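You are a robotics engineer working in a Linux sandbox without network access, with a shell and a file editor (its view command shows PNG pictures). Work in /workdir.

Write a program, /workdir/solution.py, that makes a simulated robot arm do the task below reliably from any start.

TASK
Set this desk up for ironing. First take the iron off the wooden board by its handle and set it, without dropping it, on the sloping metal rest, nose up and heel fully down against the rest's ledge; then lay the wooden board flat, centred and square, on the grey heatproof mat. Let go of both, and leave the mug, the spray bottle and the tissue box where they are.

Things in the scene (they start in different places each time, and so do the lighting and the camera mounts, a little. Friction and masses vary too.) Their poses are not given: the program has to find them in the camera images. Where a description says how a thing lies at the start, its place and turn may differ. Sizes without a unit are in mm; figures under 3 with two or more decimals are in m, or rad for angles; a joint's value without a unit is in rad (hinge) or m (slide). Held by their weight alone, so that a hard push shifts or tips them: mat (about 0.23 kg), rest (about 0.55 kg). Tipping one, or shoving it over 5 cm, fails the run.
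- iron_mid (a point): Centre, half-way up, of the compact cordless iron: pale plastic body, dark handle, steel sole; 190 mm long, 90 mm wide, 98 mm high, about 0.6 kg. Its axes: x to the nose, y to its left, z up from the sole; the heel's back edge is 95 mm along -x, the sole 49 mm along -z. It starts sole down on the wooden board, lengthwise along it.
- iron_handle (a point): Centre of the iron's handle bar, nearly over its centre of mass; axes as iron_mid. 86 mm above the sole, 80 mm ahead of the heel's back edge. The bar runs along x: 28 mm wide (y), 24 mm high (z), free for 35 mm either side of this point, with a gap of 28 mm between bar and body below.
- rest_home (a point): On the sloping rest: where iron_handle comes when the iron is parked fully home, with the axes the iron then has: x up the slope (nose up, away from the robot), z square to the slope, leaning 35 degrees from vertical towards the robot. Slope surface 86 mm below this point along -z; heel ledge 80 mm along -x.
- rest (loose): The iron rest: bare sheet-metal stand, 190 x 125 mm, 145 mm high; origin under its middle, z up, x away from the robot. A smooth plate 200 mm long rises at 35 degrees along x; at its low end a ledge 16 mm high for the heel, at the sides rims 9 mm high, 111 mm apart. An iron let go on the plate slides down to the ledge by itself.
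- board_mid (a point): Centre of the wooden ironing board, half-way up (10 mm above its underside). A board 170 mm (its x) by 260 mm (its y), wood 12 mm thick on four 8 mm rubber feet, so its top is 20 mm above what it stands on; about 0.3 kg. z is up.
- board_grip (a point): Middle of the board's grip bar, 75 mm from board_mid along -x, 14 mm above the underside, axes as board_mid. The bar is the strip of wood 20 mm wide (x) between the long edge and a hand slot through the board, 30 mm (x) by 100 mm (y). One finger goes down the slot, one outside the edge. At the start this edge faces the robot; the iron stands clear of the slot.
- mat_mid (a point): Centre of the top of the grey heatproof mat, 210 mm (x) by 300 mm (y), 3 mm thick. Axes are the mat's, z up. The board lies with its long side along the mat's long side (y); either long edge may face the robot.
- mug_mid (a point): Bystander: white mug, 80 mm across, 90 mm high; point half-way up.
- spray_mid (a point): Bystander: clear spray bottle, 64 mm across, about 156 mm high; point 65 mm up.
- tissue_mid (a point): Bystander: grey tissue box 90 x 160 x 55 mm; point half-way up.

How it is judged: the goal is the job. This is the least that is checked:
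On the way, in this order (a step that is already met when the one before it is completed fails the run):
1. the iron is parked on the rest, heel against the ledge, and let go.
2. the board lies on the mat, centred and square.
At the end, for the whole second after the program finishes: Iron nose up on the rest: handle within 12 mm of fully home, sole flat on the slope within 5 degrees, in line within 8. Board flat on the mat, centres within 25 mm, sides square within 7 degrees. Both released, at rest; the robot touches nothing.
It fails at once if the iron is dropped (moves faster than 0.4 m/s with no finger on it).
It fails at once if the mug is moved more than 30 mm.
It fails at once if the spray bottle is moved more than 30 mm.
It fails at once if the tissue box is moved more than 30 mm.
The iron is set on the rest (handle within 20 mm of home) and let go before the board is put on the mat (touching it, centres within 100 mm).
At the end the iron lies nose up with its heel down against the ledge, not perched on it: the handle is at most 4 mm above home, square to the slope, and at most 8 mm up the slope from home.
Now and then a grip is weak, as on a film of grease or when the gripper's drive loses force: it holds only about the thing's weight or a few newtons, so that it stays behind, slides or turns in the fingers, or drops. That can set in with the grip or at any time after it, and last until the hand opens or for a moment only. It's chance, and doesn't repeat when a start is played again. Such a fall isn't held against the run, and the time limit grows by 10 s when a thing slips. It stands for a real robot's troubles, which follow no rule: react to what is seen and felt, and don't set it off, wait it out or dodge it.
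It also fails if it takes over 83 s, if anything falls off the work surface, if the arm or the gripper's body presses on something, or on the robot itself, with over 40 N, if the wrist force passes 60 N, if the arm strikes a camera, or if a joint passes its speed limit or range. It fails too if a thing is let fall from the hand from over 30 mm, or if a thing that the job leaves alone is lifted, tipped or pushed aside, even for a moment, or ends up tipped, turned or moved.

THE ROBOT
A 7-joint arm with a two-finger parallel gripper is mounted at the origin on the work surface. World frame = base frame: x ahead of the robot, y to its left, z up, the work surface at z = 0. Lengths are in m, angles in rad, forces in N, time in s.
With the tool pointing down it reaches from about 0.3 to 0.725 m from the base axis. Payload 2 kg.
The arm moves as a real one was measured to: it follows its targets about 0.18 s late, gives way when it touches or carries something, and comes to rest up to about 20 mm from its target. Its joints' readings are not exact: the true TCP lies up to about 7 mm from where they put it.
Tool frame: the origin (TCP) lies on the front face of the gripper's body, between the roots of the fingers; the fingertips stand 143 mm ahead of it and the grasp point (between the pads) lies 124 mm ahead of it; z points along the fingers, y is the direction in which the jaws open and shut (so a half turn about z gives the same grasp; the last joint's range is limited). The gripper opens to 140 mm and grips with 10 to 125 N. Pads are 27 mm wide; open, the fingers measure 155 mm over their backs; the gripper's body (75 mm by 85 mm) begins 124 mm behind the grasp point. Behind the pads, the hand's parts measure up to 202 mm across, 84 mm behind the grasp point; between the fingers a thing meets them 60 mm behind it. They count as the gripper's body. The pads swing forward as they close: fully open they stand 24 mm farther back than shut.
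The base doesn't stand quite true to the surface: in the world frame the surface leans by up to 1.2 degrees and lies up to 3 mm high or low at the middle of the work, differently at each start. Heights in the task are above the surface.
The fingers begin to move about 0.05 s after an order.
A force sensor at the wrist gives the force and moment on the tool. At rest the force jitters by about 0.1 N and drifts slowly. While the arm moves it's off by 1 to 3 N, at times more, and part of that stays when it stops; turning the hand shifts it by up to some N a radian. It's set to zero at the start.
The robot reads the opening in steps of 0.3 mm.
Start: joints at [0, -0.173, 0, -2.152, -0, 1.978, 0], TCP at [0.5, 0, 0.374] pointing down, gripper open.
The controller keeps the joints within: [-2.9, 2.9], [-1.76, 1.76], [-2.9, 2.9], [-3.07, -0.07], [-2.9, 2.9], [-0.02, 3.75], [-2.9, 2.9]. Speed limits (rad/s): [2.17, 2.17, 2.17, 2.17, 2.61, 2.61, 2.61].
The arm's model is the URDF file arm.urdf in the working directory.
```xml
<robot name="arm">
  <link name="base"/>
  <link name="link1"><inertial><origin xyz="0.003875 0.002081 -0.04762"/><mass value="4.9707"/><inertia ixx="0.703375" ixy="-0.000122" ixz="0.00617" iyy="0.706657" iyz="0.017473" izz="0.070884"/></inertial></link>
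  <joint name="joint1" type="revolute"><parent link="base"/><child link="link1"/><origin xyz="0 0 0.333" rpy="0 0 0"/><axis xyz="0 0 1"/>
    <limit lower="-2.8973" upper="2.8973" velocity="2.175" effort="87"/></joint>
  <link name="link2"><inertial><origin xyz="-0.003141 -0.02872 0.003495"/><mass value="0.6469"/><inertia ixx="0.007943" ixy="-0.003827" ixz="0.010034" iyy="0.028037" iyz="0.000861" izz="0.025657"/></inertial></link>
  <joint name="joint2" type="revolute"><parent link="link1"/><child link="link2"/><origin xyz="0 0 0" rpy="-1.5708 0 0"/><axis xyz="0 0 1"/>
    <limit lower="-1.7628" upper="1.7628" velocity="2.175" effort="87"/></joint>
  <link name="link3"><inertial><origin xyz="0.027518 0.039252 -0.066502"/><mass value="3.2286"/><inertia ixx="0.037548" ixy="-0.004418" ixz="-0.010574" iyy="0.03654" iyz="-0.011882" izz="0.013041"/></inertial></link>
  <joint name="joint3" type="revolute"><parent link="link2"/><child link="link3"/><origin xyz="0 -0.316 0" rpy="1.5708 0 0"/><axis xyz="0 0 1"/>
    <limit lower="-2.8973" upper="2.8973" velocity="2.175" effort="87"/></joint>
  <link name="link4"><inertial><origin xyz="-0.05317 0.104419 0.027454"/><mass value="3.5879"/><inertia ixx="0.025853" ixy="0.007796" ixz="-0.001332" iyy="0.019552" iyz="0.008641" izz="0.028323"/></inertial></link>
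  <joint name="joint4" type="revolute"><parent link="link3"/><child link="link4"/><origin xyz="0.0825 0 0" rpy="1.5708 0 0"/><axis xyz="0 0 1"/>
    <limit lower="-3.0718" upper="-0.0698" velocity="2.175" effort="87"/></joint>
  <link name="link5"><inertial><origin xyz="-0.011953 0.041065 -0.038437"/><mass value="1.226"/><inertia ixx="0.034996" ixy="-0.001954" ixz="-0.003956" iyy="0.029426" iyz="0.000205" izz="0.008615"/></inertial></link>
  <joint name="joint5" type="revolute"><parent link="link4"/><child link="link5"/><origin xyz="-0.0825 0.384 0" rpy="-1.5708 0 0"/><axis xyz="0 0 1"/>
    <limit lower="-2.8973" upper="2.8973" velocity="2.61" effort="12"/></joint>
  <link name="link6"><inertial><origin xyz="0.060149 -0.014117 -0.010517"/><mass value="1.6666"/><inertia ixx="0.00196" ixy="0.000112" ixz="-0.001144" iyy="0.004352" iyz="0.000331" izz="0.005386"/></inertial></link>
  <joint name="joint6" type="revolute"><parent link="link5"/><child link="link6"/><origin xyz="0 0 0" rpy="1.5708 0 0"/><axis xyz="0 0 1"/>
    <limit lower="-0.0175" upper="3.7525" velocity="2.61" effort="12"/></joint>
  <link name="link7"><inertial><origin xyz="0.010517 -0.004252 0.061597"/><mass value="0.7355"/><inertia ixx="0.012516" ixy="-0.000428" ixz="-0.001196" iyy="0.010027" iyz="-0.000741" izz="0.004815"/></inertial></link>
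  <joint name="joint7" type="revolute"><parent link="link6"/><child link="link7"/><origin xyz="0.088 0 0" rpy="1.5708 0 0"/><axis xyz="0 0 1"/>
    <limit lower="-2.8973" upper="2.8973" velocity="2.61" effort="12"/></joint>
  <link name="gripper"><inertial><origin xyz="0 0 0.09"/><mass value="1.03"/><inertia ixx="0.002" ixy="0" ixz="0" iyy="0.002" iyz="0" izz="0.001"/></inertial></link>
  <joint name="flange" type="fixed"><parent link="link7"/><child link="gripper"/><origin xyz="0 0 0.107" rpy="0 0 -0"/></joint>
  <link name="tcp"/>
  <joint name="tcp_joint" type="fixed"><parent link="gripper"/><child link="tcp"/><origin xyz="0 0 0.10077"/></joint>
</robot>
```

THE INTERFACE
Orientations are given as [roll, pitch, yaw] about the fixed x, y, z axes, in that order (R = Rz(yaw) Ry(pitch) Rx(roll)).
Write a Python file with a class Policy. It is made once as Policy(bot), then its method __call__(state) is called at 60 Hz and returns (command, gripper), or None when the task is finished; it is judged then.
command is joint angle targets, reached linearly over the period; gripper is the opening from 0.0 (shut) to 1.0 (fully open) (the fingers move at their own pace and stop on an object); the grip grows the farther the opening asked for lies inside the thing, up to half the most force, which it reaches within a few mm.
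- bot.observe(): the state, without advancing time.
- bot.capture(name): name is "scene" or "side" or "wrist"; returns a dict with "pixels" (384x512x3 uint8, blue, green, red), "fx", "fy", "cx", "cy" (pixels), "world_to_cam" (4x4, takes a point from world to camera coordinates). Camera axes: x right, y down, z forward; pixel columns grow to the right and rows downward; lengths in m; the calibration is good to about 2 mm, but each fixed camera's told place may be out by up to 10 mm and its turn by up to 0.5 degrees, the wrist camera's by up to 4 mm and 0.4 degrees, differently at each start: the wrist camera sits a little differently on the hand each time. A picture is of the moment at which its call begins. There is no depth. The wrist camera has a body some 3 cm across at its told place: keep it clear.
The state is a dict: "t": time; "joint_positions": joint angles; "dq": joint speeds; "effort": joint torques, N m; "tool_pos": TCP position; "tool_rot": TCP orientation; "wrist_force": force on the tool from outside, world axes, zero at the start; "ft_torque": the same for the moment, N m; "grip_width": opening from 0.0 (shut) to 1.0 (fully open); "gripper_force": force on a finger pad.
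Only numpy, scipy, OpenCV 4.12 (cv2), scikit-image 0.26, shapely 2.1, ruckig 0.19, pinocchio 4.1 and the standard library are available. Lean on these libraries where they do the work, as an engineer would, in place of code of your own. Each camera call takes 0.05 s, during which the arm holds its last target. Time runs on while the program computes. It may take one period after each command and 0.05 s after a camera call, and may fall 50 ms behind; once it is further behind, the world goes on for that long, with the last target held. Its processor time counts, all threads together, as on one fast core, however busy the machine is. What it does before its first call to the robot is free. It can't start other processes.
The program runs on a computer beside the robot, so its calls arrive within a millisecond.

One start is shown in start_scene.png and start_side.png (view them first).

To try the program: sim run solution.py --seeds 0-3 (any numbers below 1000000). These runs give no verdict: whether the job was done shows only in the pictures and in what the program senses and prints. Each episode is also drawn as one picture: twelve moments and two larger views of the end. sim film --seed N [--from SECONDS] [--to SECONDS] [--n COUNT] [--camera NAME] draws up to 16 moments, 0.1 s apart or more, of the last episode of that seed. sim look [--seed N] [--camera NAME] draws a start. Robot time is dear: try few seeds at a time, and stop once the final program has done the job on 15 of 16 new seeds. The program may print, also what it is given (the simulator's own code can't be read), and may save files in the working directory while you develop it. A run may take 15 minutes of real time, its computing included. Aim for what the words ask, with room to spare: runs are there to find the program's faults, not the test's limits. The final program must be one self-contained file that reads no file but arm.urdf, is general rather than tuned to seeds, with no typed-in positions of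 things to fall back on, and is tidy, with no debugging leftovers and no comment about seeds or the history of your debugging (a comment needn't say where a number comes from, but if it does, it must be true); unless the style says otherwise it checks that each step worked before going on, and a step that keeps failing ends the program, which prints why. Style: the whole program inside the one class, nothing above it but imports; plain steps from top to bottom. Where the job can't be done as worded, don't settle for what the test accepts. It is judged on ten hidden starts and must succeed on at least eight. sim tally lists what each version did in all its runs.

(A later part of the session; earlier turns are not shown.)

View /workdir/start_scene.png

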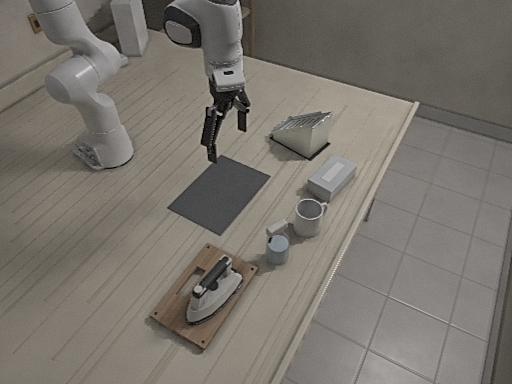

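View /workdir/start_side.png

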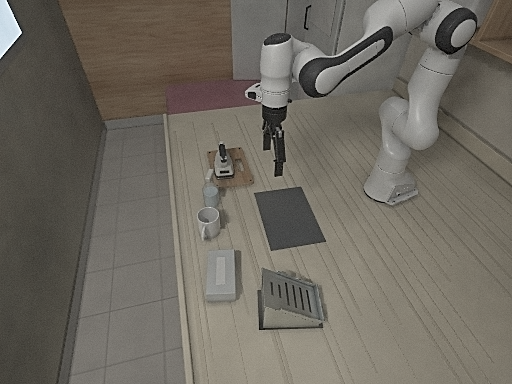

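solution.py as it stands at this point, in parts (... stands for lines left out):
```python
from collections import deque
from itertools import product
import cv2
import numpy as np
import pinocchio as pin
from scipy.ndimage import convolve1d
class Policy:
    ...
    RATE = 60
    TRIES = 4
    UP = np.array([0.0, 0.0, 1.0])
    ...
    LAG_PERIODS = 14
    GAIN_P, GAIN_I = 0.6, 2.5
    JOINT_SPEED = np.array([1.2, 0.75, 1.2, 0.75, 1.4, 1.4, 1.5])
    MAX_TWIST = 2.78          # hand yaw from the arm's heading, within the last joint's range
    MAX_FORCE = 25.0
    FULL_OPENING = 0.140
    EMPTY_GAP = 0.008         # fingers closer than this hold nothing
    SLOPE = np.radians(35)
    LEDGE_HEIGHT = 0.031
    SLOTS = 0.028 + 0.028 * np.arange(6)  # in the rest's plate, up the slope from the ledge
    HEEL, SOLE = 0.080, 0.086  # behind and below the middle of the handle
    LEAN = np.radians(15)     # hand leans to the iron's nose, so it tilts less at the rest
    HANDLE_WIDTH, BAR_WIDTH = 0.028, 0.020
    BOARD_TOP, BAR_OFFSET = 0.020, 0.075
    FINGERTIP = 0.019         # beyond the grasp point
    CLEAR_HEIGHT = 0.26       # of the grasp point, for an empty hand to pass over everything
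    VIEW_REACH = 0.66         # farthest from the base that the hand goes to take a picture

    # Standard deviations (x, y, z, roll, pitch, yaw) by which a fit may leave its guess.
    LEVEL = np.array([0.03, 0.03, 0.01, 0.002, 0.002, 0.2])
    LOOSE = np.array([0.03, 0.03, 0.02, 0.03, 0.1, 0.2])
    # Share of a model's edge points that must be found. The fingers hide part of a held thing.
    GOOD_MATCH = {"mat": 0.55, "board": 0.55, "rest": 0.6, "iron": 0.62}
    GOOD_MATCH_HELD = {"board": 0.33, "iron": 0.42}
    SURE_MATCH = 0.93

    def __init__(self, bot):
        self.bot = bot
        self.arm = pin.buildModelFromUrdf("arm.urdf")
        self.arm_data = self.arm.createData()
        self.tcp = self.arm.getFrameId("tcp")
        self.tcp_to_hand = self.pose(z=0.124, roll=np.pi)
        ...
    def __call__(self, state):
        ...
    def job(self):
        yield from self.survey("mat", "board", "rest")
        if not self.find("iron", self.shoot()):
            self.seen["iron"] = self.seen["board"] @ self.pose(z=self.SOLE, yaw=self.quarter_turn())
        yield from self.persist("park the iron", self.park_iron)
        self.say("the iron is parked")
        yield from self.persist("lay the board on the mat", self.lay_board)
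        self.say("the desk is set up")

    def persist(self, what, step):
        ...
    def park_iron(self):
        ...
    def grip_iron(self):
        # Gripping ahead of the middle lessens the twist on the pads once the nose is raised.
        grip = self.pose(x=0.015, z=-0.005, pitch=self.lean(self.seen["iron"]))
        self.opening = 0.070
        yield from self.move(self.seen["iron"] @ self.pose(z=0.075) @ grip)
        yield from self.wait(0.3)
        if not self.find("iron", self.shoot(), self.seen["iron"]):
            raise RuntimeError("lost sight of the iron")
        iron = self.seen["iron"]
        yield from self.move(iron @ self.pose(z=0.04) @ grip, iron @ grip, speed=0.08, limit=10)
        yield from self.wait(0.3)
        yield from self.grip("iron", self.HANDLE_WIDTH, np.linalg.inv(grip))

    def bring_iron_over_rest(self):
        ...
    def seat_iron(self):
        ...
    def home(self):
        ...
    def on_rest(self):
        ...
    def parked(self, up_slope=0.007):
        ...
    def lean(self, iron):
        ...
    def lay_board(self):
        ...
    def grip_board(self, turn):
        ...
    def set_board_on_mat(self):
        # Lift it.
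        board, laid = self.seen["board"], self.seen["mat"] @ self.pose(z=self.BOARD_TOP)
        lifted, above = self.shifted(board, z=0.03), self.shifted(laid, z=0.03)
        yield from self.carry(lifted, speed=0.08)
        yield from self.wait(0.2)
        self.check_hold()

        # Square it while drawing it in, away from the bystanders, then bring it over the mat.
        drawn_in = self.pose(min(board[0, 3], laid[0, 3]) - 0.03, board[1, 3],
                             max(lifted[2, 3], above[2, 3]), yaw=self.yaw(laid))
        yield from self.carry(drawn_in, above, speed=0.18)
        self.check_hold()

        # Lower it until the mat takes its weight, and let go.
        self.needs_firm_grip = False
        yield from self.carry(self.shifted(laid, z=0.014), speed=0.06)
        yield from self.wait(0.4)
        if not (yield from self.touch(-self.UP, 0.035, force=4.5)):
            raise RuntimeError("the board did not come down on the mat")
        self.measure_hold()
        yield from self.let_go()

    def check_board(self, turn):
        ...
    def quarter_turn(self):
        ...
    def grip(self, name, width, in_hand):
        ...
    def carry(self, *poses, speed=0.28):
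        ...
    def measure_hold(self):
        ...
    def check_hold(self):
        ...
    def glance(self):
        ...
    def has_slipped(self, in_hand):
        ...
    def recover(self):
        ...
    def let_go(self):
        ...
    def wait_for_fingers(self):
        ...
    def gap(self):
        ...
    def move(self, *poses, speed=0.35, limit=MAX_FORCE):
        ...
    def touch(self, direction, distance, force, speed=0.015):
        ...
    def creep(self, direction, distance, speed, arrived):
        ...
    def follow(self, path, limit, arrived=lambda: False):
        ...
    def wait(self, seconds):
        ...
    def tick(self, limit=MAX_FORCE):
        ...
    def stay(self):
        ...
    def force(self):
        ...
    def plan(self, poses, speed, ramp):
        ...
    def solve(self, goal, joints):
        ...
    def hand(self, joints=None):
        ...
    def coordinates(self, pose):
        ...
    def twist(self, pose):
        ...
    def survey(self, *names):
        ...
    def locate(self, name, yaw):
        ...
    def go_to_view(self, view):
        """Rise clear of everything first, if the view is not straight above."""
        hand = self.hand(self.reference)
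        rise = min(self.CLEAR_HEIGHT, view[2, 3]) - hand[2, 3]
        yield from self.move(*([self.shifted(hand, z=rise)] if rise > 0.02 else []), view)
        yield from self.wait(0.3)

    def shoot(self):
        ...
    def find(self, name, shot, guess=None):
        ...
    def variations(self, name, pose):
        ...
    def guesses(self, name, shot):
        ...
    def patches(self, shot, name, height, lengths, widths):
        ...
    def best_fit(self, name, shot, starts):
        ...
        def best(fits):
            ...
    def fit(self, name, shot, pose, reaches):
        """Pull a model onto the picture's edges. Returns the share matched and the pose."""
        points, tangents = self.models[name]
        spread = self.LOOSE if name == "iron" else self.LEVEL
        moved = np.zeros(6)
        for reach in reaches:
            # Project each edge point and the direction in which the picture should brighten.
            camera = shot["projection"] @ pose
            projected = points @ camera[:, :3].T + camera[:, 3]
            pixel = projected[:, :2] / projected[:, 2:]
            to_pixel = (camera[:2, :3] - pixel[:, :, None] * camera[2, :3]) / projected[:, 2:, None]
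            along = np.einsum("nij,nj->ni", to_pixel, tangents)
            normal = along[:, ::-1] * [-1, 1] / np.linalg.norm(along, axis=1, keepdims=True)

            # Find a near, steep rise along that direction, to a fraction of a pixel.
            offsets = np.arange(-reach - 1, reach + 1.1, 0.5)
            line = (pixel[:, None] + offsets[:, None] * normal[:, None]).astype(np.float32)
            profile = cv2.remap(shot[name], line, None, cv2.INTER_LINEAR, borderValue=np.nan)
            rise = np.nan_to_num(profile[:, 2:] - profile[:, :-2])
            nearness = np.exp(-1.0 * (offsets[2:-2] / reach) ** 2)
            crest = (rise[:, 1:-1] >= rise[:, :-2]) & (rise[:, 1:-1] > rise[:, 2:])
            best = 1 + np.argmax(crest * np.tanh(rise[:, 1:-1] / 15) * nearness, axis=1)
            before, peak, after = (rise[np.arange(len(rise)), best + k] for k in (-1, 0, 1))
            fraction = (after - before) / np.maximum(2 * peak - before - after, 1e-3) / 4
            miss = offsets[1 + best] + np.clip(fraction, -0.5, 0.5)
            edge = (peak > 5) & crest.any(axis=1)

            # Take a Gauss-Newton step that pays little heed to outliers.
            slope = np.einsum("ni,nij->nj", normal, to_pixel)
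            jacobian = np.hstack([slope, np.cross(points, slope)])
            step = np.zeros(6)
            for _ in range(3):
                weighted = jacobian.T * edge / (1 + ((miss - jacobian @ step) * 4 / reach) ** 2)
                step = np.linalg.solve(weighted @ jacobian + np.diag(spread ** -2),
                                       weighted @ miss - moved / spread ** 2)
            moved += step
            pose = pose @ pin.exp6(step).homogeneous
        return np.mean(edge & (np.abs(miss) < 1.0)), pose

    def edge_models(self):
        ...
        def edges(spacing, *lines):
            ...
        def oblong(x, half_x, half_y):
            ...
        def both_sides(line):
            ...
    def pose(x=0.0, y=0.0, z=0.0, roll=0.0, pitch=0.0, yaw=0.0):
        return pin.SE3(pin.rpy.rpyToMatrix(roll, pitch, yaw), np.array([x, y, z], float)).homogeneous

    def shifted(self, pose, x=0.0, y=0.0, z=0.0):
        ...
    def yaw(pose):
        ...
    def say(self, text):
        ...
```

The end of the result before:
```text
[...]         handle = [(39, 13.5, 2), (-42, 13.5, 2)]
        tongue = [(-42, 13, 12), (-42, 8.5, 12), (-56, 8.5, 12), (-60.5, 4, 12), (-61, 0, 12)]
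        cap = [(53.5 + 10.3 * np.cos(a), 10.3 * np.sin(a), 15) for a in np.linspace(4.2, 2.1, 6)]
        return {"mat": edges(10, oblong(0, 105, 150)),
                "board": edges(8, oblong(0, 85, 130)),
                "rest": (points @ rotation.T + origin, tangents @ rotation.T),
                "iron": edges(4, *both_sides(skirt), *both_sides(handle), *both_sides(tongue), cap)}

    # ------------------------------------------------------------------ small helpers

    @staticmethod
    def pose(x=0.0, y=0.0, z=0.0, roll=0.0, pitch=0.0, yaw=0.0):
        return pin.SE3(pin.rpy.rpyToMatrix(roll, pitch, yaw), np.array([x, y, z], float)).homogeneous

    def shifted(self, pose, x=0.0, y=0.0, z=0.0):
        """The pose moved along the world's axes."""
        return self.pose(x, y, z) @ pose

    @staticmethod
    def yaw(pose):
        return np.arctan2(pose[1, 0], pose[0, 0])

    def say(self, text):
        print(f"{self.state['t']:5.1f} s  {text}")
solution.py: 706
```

```bash
cd /workdir; python3 - <<'E'
s=open('solution.py').read()
def rep(a,b):
    global s
    assert a in s,a
    s=s.replace(a,b)
rep("self.opening = 0.070","self.opening = 0.058")
rep("then bring it over the mat.","and bring it onto the mat\n        # from the robot's side.")
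rep("laid[0, 3]) - 0.03, board","laid[0, 3]) - 0.04, board")
rep("self.carry(drawn_in, above, speed=0.18)","self.carry(drawn_in, above @ self.pose(x=-0.04), above, speed=0.18)")
rep('"""Rise clear of everything first, if the view is not straight above."""','"""Rise clear of everything, go to the view and let the arm settle."""')
rep("np.exp(-1.0 * (offsets","np.exp(-(offsets")
rep("        return pin.SE3(pin.rpy.rpyToMatrix(roll, pitch, yaw), np.array([x, y, z], float)).homogeneous","        rotation = pin.rpy.rpyToMatrix(roll, pitch, yaw)\n        return pin.SE3(rotation, np.array([x, y, z], float)).homogeneous")
rep('''        if not self.find("iron", self.shoot()):
''','''        if not self.find("iron", self.shoot()):
            # Too far aside to make out from here, so the closer look goes to the board.
''')
rep("    SURE_MATCH = 0.93\n","    SURE_MATCH = 0.93         # no need to search further\n")
open('solution.py','w').write(s)
E
(cd dev; OMP_NUM_THREADS=1 python3 reach.py | cut -c1-220 | tail -8); sim run solution.py --seeds 1000-1003
```

```text
[43.77  0.89 -1.05 -0.65  0.   -2.94 -1.07  1.31 -2.78  0.48  0.07  0.   -1.43  0.    2.52  0.  ]
[68.52  1.5  -0.49 -0.2   0.   -2.42 -0.    1.47 -0.    1.04  0.78  0.   -0.76  1.08  3.07  2.78]
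[np.float64(49.0), np.float64(59.0), np.float64(63.0), np.float64(69.0), np.float64(64.0), np.float64(65.0), np.float64(49.0), np.float64(57.0), np.float64(59.0), np.float64(60.0), np.float64(63.0), np.float64(63.0)]
seed 1000: ran (50.52 s, 1.22 s of it while the program computed)
  peaks (forces smoothed over 0.04 s; joint_speed as a share of its limit): {'wrist_N': 8.38, 'joint_speed': 0.57}
  printed:
     22.3 s  iron from home: 17.6 mm up the slope, 0.6 mm aside, 0.2 mm above, tilted 0.4 and turned 0.1 degrees
     24.4 s  iron from home: -0.3 mm up the slope, 2.3 mm aside, 0.2 mm above, tilted 0.8 and turned 0.1 degrees
     26.3 s  iron from home: -1.7 mm up the slope, 4.5 mm aside, -0.5 mm above, tilted 1.1 and turned 1.4 degrees
     26.3 s  the iron is parked
     49.2 s  the board is 0 mm off centre, 0.2 degrees off square
     49.2 s  the desk is set up
seed 1001: ran (54.27 s, 1.12 s of it while the program computed)
  peaks (forces smoothed over 0.04 s; joint_speed as a share of its limit): {'wrist_N': 9.16, 'joint_speed': 0.59}
  printed:
     25.0 s  iron from home: 17.0 mm up the slope, 0.2 mm aside, -0.1 mm above, tilted 0.1 and turned 0.0 degrees
     27.0 s  iron from home: 1.7 mm up the slope, 0.0 mm aside, 0.4 mm above, tilted 0.8 and turned 0.0 degrees
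     28.9 s  iron from home: 2.9 mm up the slope, -0.1 mm aside, -0.1 mm above, tilted 0.1 and turned 0.8 degrees
     28.9 s  the iron is parked
     53.0 s  the board is 4 mm off centre, 0.3 degrees off square
     53.0 s  the desk is set up
seed 1002: ran (57.93 s, 1.32 s of it while the program computed)
  peaks (forces smoothed over 0.04 s; joint_speed as a share of its limit): {'wrist_N': 6.79, 'joint_speed': 0.64}
  printed:
     12.7 s  a try to park the iron failed: the grip on the iron has gone weak
     30.1 s  iron from home: 18.3 mm up the slope, -0.6 mm aside, 1.7 mm above, tilted 0.1 and turned 0.3 degrees
     32.3 s  iron from home: -0.1 mm up the slope, -0.9 mm aside, 2.2 mm above, tilted 0.6 and turned 0.4 degrees
     34.2 s  iron from home: 1.0 mm up the slope, 0.5 mm aside, 1.1 mm above, tilted 0.6 and turned 0.9 degrees
     34.2 s  the iron is parked
     56.6 s  the board is 2 mm off centre, 0.1 degrees off square
     56.6 s  the desk is set up
seed 1003: ran (49.15 s, 1.05 s of it while the program computed)
  peaks (forces smoothed over 0.04 s; joint_speed as a share of its limit): {'wrist_N': 7.84, 'joint_speed': 0.48}
  printed:
     21.2 s  iron from home: 16.4 mm up the slope, 0.6 mm aside, 2.2 mm above, tilted 0.1 and turned 0.0 degrees
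     23.2 s  iron from home: 0.6 mm up the slope, 2.7 mm aside, 2.9 mm above, tilted 0.4 and turned 0.0 degrees
     25.1 s  iron from home: 1.2 mm up the slope, 2.9 mm aside, 2.8 mm above, tilted 0.1 and turned 0.1 degrees
     25.1 s  the iron is parked
     47.9 s  the board is 2 mm off centre, 0.1 degrees off square
     47.9 s  the desk is set up
seed 1000 drawn, picture: /workdir/pics/film_25_1000.png
seed 1001 drawn, picture: /workdir/pics/film_25_1001.png
seed 1002 drawn, picture: /workdir/pics/film_25_1002.png
seed 1003 drawn, picture: /workdir/pics/film_25_1003.png
4 run
```

View /workdir/pics/film_25_1002.png

```bash
cd /workdir; sim run solution.py --seeds 1004-1009
```

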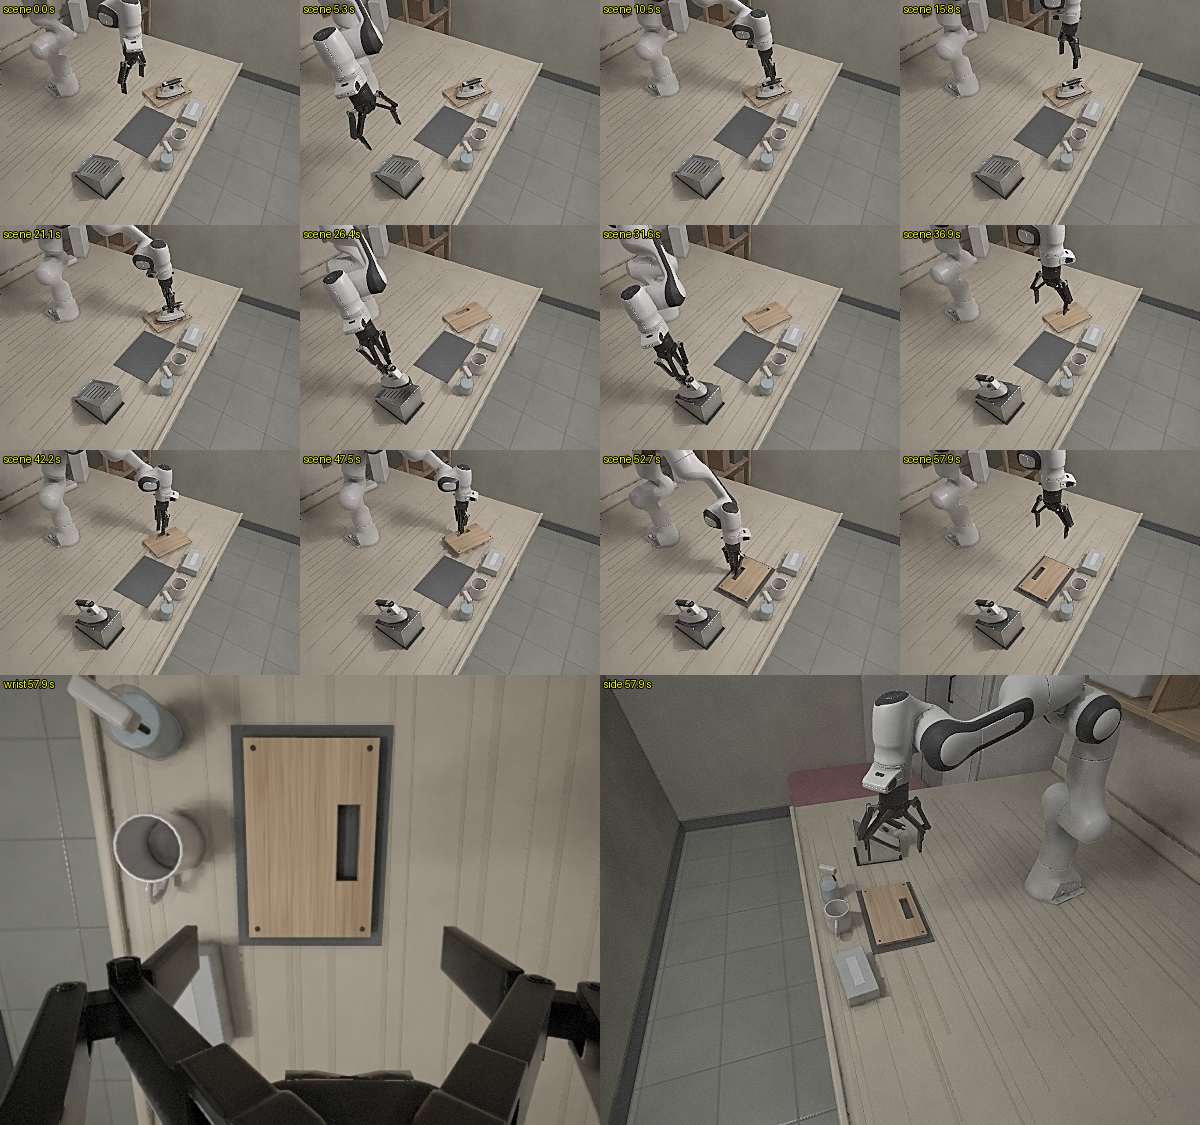

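```text
seed 1004: ran (49.97 s, 0.72 s of it while the program computed)
  peaks (forces smoothed over 0.04 s; joint_speed as a share of its limit): {'wrist_N': 8.65, 'joint_speed': 0.6}
  printed:
     21.6 s  iron from home: 18.3 mm up the slope, -0.5 mm aside, -0.1 mm above, tilted 0.6 and turned 0.1 degrees
     23.9 s  iron from home: -1.9 mm up the slope, -1.1 mm aside, 1.1 mm above, tilted 0.7 and turned 0.0 degrees
     25.8 s  iron from home: -1.3 mm up the slope, -1.0 mm aside, 1.1 mm above, tilted 0.7 and turned 0.2 degrees
     25.8 s  the iron is parked
     48.7 s  the board is 1 mm off centre, 0.2 degrees off square
     48.7 s  the desk is set up
seed 1005: ran (49.23 s, 1.02 s of it while the program computed)
  peaks (forces smoothed over 0.04 s; joint_speed as a share of its limit): {'wrist_N': 7.93, 'joint_speed': 0.47}
  printed:
     21.4 s  iron from home: 16.2 mm up the slope, 0.2 mm aside, 0.9 mm above, tilted 0.1 and turned 0.0 degrees
     23.5 s  iron from home: -0.5 mm up the slope, -0.2 mm aside, 1.6 mm above, tilted 0.9 and turned 0.1 degrees
     25.4 s  iron from home: 1.4 mm up the slope, -0.2 mm aside, 0.4 mm above, tilted 0.7 and turned 0.1 degrees
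     25.4 s  the iron is parked
     47.9 s  the board is 5 mm off centre, 0.1 degrees off square
     47.9 s  the desk is set up
seed 1006: ran (48.48 s, 1.07 s of it while the program computed)
  peaks (forces smoothed over 0.04 s; joint_speed as a share of its limit): {'wrist_N': 10.48, 'joint_speed': 0.5}
  printed:
     20.6 s  iron from home: 18.0 mm up the slope, 0.3 mm aside, -1.9 mm above, tilted 0.7 and turned 0.0 degrees
     22.6 s  iron from home: 0.6 mm up the slope, 0.9 mm aside, -1.9 mm above, tilted 0.7 and turned 0.1 degrees
     24.5 s  iron from home: -0.0 mm up the slope, 1.0 mm aside, -3.8 mm above, tilted 0.6 and turned 0.2 degrees
     24.5 s  the iron is parked
     47.2 s  the board is 2 mm off centre, 0.4 degrees off square
     47.2 s  the desk is set up
seed 1007: ran (49.42 s, 1.12 s of it while the program computed)
  peaks (forces smoothed over 0.04 s; joint_speed as a share of its limit): {'wrist_N': 7.67, 'joint_speed': 0.67}
  printed:
     21.7 s  iron from home: 17.4 mm up the slope, -0.9 mm aside, 0.4 mm above, tilted 0.4 and turned 0.0 degrees
     23.8 s  iron from home: -1.0 mm up the slope, -1.4 mm aside, 1.1 mm above, tilted 0.7 and turned 0.2 degrees
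     25.7 s  iron from home: -0.9 mm up the slope, -0.4 mm aside, 1.4 mm above, tilted 1.1 and turned 0.5 degrees
     25.7 s  the iron is parked
     48.1 s  the board is 3 mm off centre, 0.0 degrees off square
     48.1 s  the desk is set up
seed 1008: ran (48.88 s, 0.78 s of it while the program computed)
  peaks (forces smoothed over 0.04 s; joint_speed as a share of its limit): {'wrist_N': 9.36, 'joint_speed': 0.51}
  printed:
     20.8 s  iron from home: 18.2 mm up the slope, -0.6 mm aside, 0.1 mm above, tilted 0.8 and turned 0.4 degrees
     22.9 s  iron from home: -0.4 mm up the slope, -0.9 mm aside, 1.1 mm above, tilted 0.9 and turned 0.4 degrees
     24.8 s  iron from home: 0.1 mm up the slope, -1.1 mm aside, 1.8 mm above, tilted 0.9 and turned 0.2 degrees
     24.8 s  the iron is parked
     47.6 s  the board is 4 mm off centre, 0.4 degrees off square
     47.6 s  the desk is set up
seed 1009: ran (50.86 s, 1.14 s of it while the program computed)
  peaks (forces smoothed over 0.04 s; joint_speed as a share of its limit): {'wrist_N': 6.93, 'joint_speed': 0.6}
  printed:
     22.3 s  iron from home: 18.2 mm up the slope, -0.4 mm aside, -0.3 mm above, tilted 0.7 and turned 0.0 degrees
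     24.4 s  iron from home: -0.8 mm up the slope, -0.8 mm aside, 0.2 mm above, tilted 0.8 and turned 0.2 degrees
     26.2 s  iron from home: 0.1 mm up the slope, -0.8 mm aside, -0.0 mm above, tilted 0.9 and turned 0.1 degrees
     26.2 s  the iron is parked
     49.6 s  the board is 1 mm off centre, 0.3 degrees off square
     49.6 s  the desk is set up
seed 1004 drawn, picture: /workdir/pics/film_31_1004.png
seed 1005 drawn, picture: /workdir/pics/film_31_1005.png
seed 1006 drawn, picture: /workdir/pics/film_31_1006.png
seed 1007 drawn, picture: /workdir/pics/film_31_1007.png
seed 1008 drawn, picture: /workdir/pics/film_31_1008.png
seed 1009 drawn, picture: /workdir/pics/film_31_1009.png
6 run
```

```bash
cd /workdir; sim run solution.py --seeds 1010-1015; python3 - <<'E'
import cv2,glob,numpy as np
for name,rng in (('m0',range(1000,1008)),('m1',range(1008,1016))):
    rows=[]
    for s in rng:
        im=cv2.imread(glob.glob(f'pics/film_*_{s}.png')[0])
        a=im[0:225,0:300];b=im[450:675,900:1200]
        u=lambda x:cv2.resize(x[30:215,50:260],(409,360),interpolation=cv2.INTER_CUBIC)
        t=np.hstack([u(a),u(b),cv2.resize(im[675:1125,600:1200][100:430,150:420],(295,360))]);cv2.putText(t,str(s),(4,20),0,.7,(0,255,255),2);rows.append(t)
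    cv2.imwrite(name+'.png',np.vstack([np.hstack(rows[i:i+2]) for i in range(0,8,2)]))
E
```

View /workdir/m0.png

View /workdir/m1.png

```text
seed 1010: ran (58.13 s, 1.48 s of it while the program computed)
  peaks (forces smoothed over 0.04 s; joint_speed as a share of its limit): {'wrist_N': 10.37, 'joint_speed': 0.59}
  printed:
     12.8 s  a try to park the iron failed: the grip on the iron has gone weak
     29.9 s  iron from home: 16.8 mm up the slope, 0.0 mm aside, -2.2 mm above, tilted 0.3 and turned 0.3 degrees
     31.9 s  iron from home: 0.9 mm up the slope, -0.2 mm aside, -2.4 mm above, tilted 0.5 and turned 0.5 degrees
     33.8 s  iron from home: 0.5 mm up the slope, 0.2 mm aside, -2.7 mm above, tilted 0.6 and turned 0.7 degrees
     33.8 s  the iron is parked
     56.8 s  the board is 3 mm off centre, 0.1 degrees off square
     56.8 s  the desk is set up
seed 1011: ran (59.82 s, 1.27 s of it while the program computed)
  peaks (forces smoothed over 0.04 s; joint_speed as a share of its limit): {'wrist_N': 8.71, 'joint_speed': 0.67}
  printed:
     12.1 s  a try to park the iron failed: the grip on the iron has gone weak
     30.9 s  iron from home: 16.5 mm up the slope, 0.2 mm aside, 0.5 mm above, tilted 0.3 and turned 0.0 degrees
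     33.0 s  iron from home: 0.7 mm up the slope, -1.4 mm aside, 0.3 mm above, tilted 0.9 and turned 0.2 degrees
     34.9 s  iron from home: 2.1 mm up the slope, -1.2 mm aside, 0.3 mm above, tilted 0.3 and turned 0.1 degrees
     34.9 s  the iron is parked
     58.5 s  the board is 3 mm off centre, 0.0 degrees off square
     58.5 s  the desk is set up
seed 1012: ran (50.49 s, 0.76 s of it while the program computed)
  peaks (forces smoothed over 0.04 s; joint_speed as a share of its limit): {'wrist_N': 7.98, 'joint_speed': 0.6}
  printed:
     23.0 s  iron from home: 17.2 mm up the slope, -0.2 mm aside, 2.1 mm above, tilted 0.4 and turned 0.0 degrees
     25.1 s  iron from home: -0.1 mm up the slope, -0.6 mm aside, 2.6 mm above, tilted 0.8 and turned 0.2 degrees
     27.0 s  iron from home: 0.5 mm up the slope, 2.0 mm aside, 1.1 mm above, tilted 1.4 and turned 0.9 degrees
     27.0 s  the iron is parked
     49.2 s  the board is 4 mm off centre, 0.1 degrees off square
     49.2 s  the desk is set up
seed 1013: ran (64.08 s, 0.86 s of it while the program computed)
  peaks (forces smoothed over 0.04 s; joint_speed as a share of its limit): {'wrist_N': 7.95, 'joint_speed': 0.5}
  printed:
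     21.9 s  iron from home: 17.4 mm up the slope, 0.7 mm aside, -0.1 mm above, tilted 0.0 and turned 0.1 degrees
     24.0 s  iron from home: 1.2 mm up the slope, 2.3 mm aside, 1.1 mm above, tilted 0.7 and turned 0.1 degrees
     25.9 s  iron from home: 2.7 mm up the slope, 2.5 mm aside, -0.9 mm above, tilted 0.7 and turned 0.3 degrees
     25.9 s  the iron is parked
     38.5 s  a try to lay the board on the mat failed: the grip on the board has gone weak
     62.8 s  the board is 3 mm off centre, 0.2 degrees off square
     62.8 s  the desk is set up
seed 1014: ran (49.85 s, 1.02 s of it while the program computed)
  peaks (forces smoothed over 0.04 s; joint_speed as a share of its limit): {'wrist_N': 7.39, 'joint_speed': 0.6}
  printed:
     21.6 s  iron from home: 17.8 mm up the slope, -0.9 mm aside, 1.9 mm above, tilted 0.4 and turned 0.1 degrees
     23.7 s  iron from home: -0.4 mm up the slope, -1.2 mm aside, 2.4 mm above, tilted 0.8 and turned 0.3 degrees
     25.6 s  iron from home: -0.5 mm up the slope, -0.0 mm aside, 1.6 mm above, tilted 1.5 and turned 0.8 degrees
     25.6 s  the iron is parked
     48.5 s  the board is 3 mm off centre, 0.1 degrees off square
     48.5 s  the desk is set up
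seed 1015: ran (50.73 s, 1.27 s of it while the program computed)
  peaks (forces smoothed over 0.04 s; joint_speed as a share of its limit): {'wrist_N': 9.86, 'joint_speed': 0.64}
  printed:
     22.2 s  iron from home: 17.0 mm up the slope, 0.4 mm aside, -1.0 mm above, tilted 0.4 and turned 0.2 degrees
     24.4 s  iron from home: -1.9 mm up the slope, 1.5 mm aside, -1.0 mm above, tilted 0.6 and turned 0.0 degrees
     26.3 s  iron from home: -2.4 mm up the slope, 1.0 mm aside, -1.8 mm above, tilted 0.8 and turned 0.0 degrees
     26.3 s  the iron is parked
     49.4 s  the board is 3 mm off centre, 0.0 degrees off square
     49.4 s  the desk is set up
seed 1010 drawn, picture: /workdir/pics/film_37_1010.png
seed 1011 drawn, picture: /workdir/pics/film_37_1011.png
seed 1012 drawn, picture: /workdir/pics/film_37_1012.png
seed 1013 drawn, picture: /workdir/pics/film_37_1013.png
seed 1014 drawn, picture: /workdir/pics/film_37_1014.png
seed 1015 drawn, picture: /workdir/pics/film_37_1015.png
6 run
```

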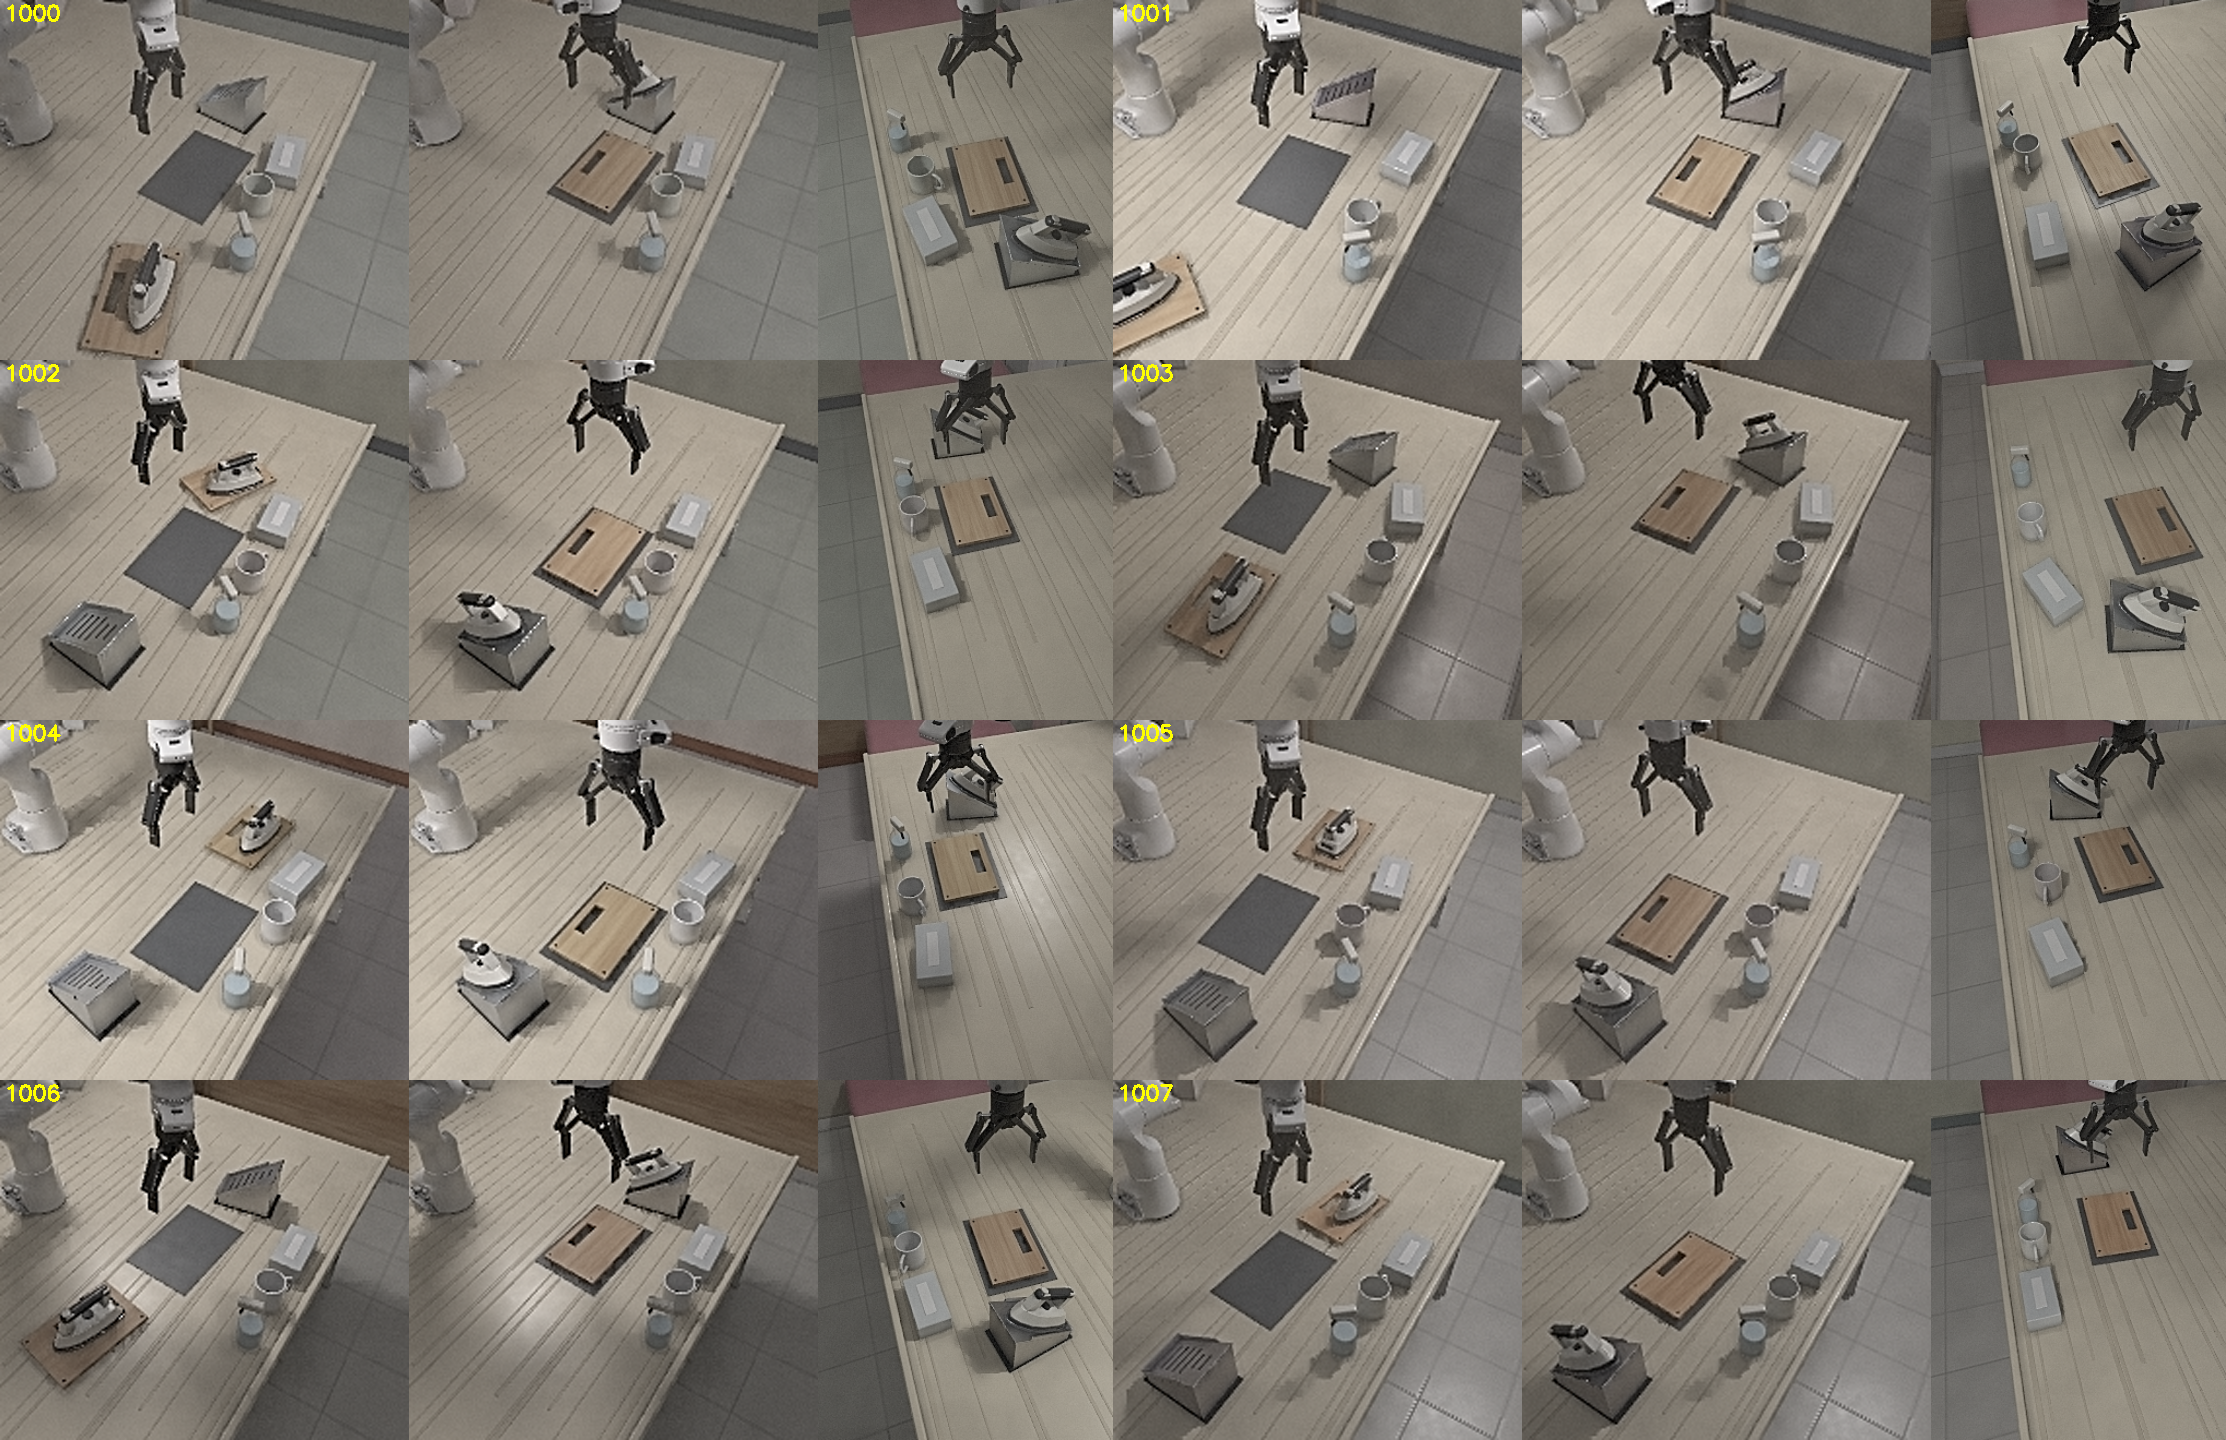

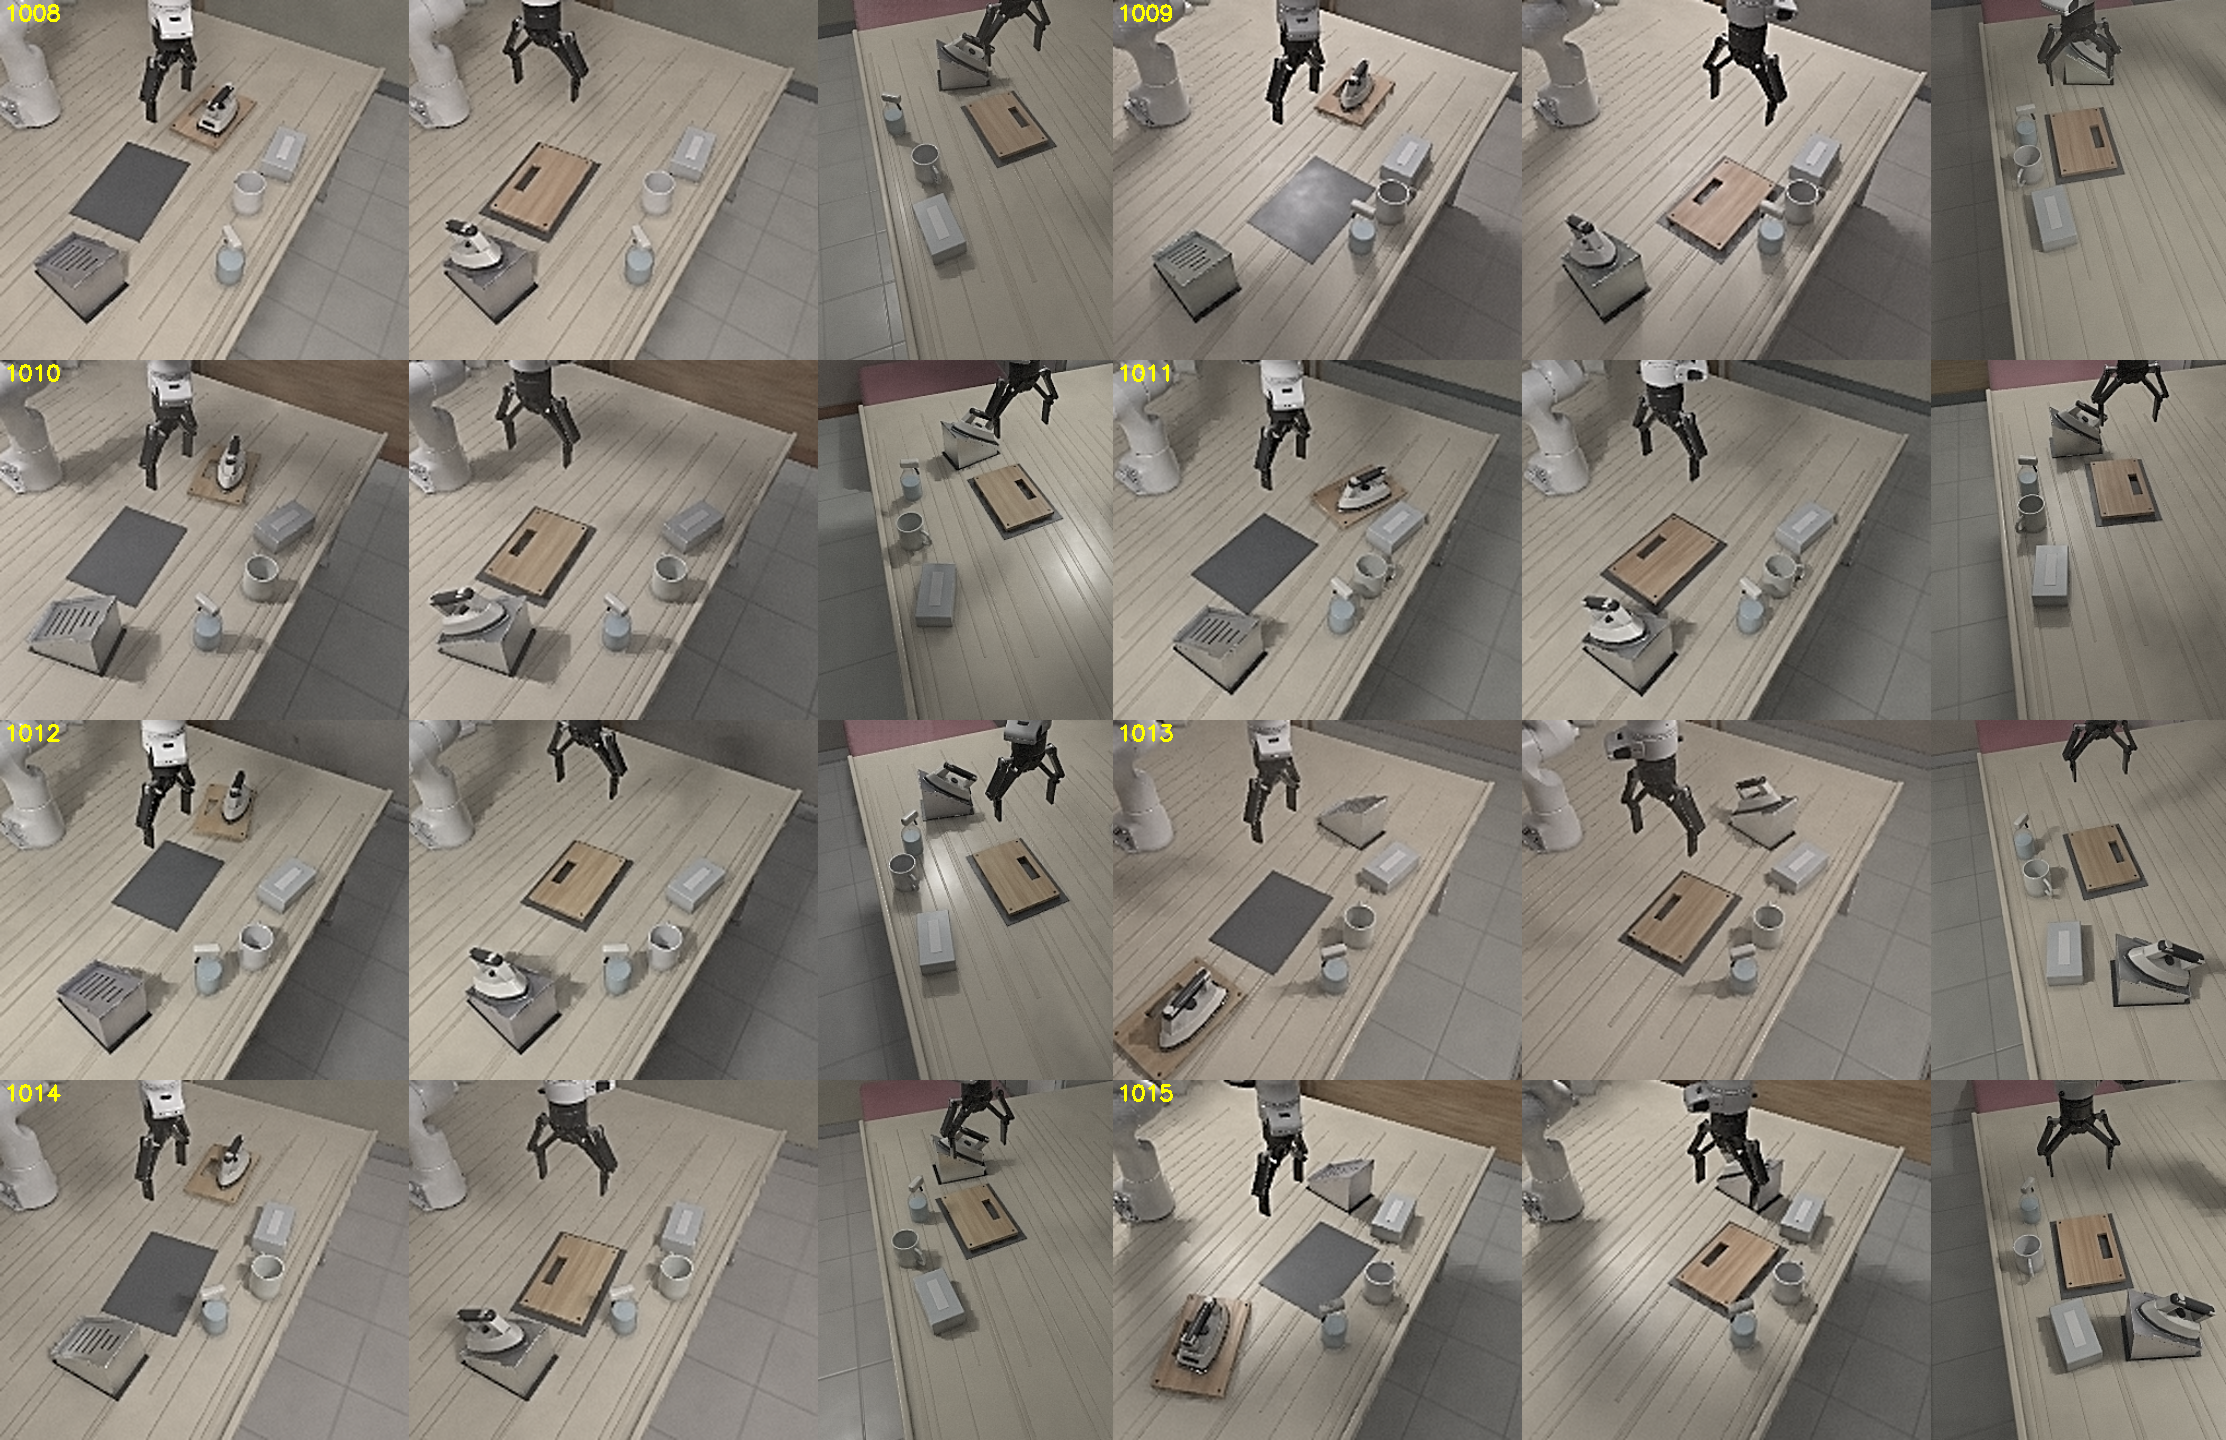

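```bash
cd /workdir; sim tally; rm -f m0.png m1.png m2.png; grep -n -i "seed\|debug\|open(" solution.py; head -11 solution.py
```

```text
version 1, dev/survey.py: 1 runs, on seeds 0; peak wrist force 2 N, highest fall 0 mm, largest shift of a thing to be left alone 0 mm
version 2, dev/orbit.py: 1 runs, on seeds 0; peak wrist force 6 N, highest fall 0 mm, largest shift of a thing to be left alone 0 mm
version 3, dev/logged.py: 1 runs, on seeds 0; peak wrist force 9 N, highest fall 0 mm, largest shift of a thing to be left alone 0 mm
version 4, dev/logged.py: 1 runs, on seeds 0; peak wrist force 8 N, highest fall 0 mm, largest shift of a thing to be left alone 0 mm
version 5, dev/logged.py: 2 runs, on seeds 0-1; peak wrist force 9 N, highest fall 1 mm, largest shift of a thing to be left alone 0 mm
version 6, dev/logged.py: 4 runs, on seeds 5-8; peak wrist force 9 N, highest fall 0 mm, largest shift of a thing to be left alone 0 mm
version 7, dev/faulty.py: 4 runs, on seeds 10-13; peak wrist force 9 N, highest fall 55 mm, largest shift of a thing to be left alone 0 mm
version 8, dev/faulty.py: 4 runs, on seeds 14-17; peak wrist force 14 N, highest fall 22 mm, largest shift of a thing to be left alone 0 mm
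version 9, dev/faulty.py: 3 runs, on seeds 18-20; peak wrist force 25 N, highest fall 19 mm, largest shift of a thing to be left alone 0 mm
version 10, solution.py as it stands: 16 runs, on seeds 1000-1015; peak wrist force 10 N, highest fall 1 mm, largest shift of a thing to be left alone 0 mm
from collections import deque
from itertools import product

import cv2
import numpy as np
import pinocchio as pin
from scipy.ndimage import convolve1d


class Policy:
    """Parks the iron on its rest, then lays the board on the mat.
```

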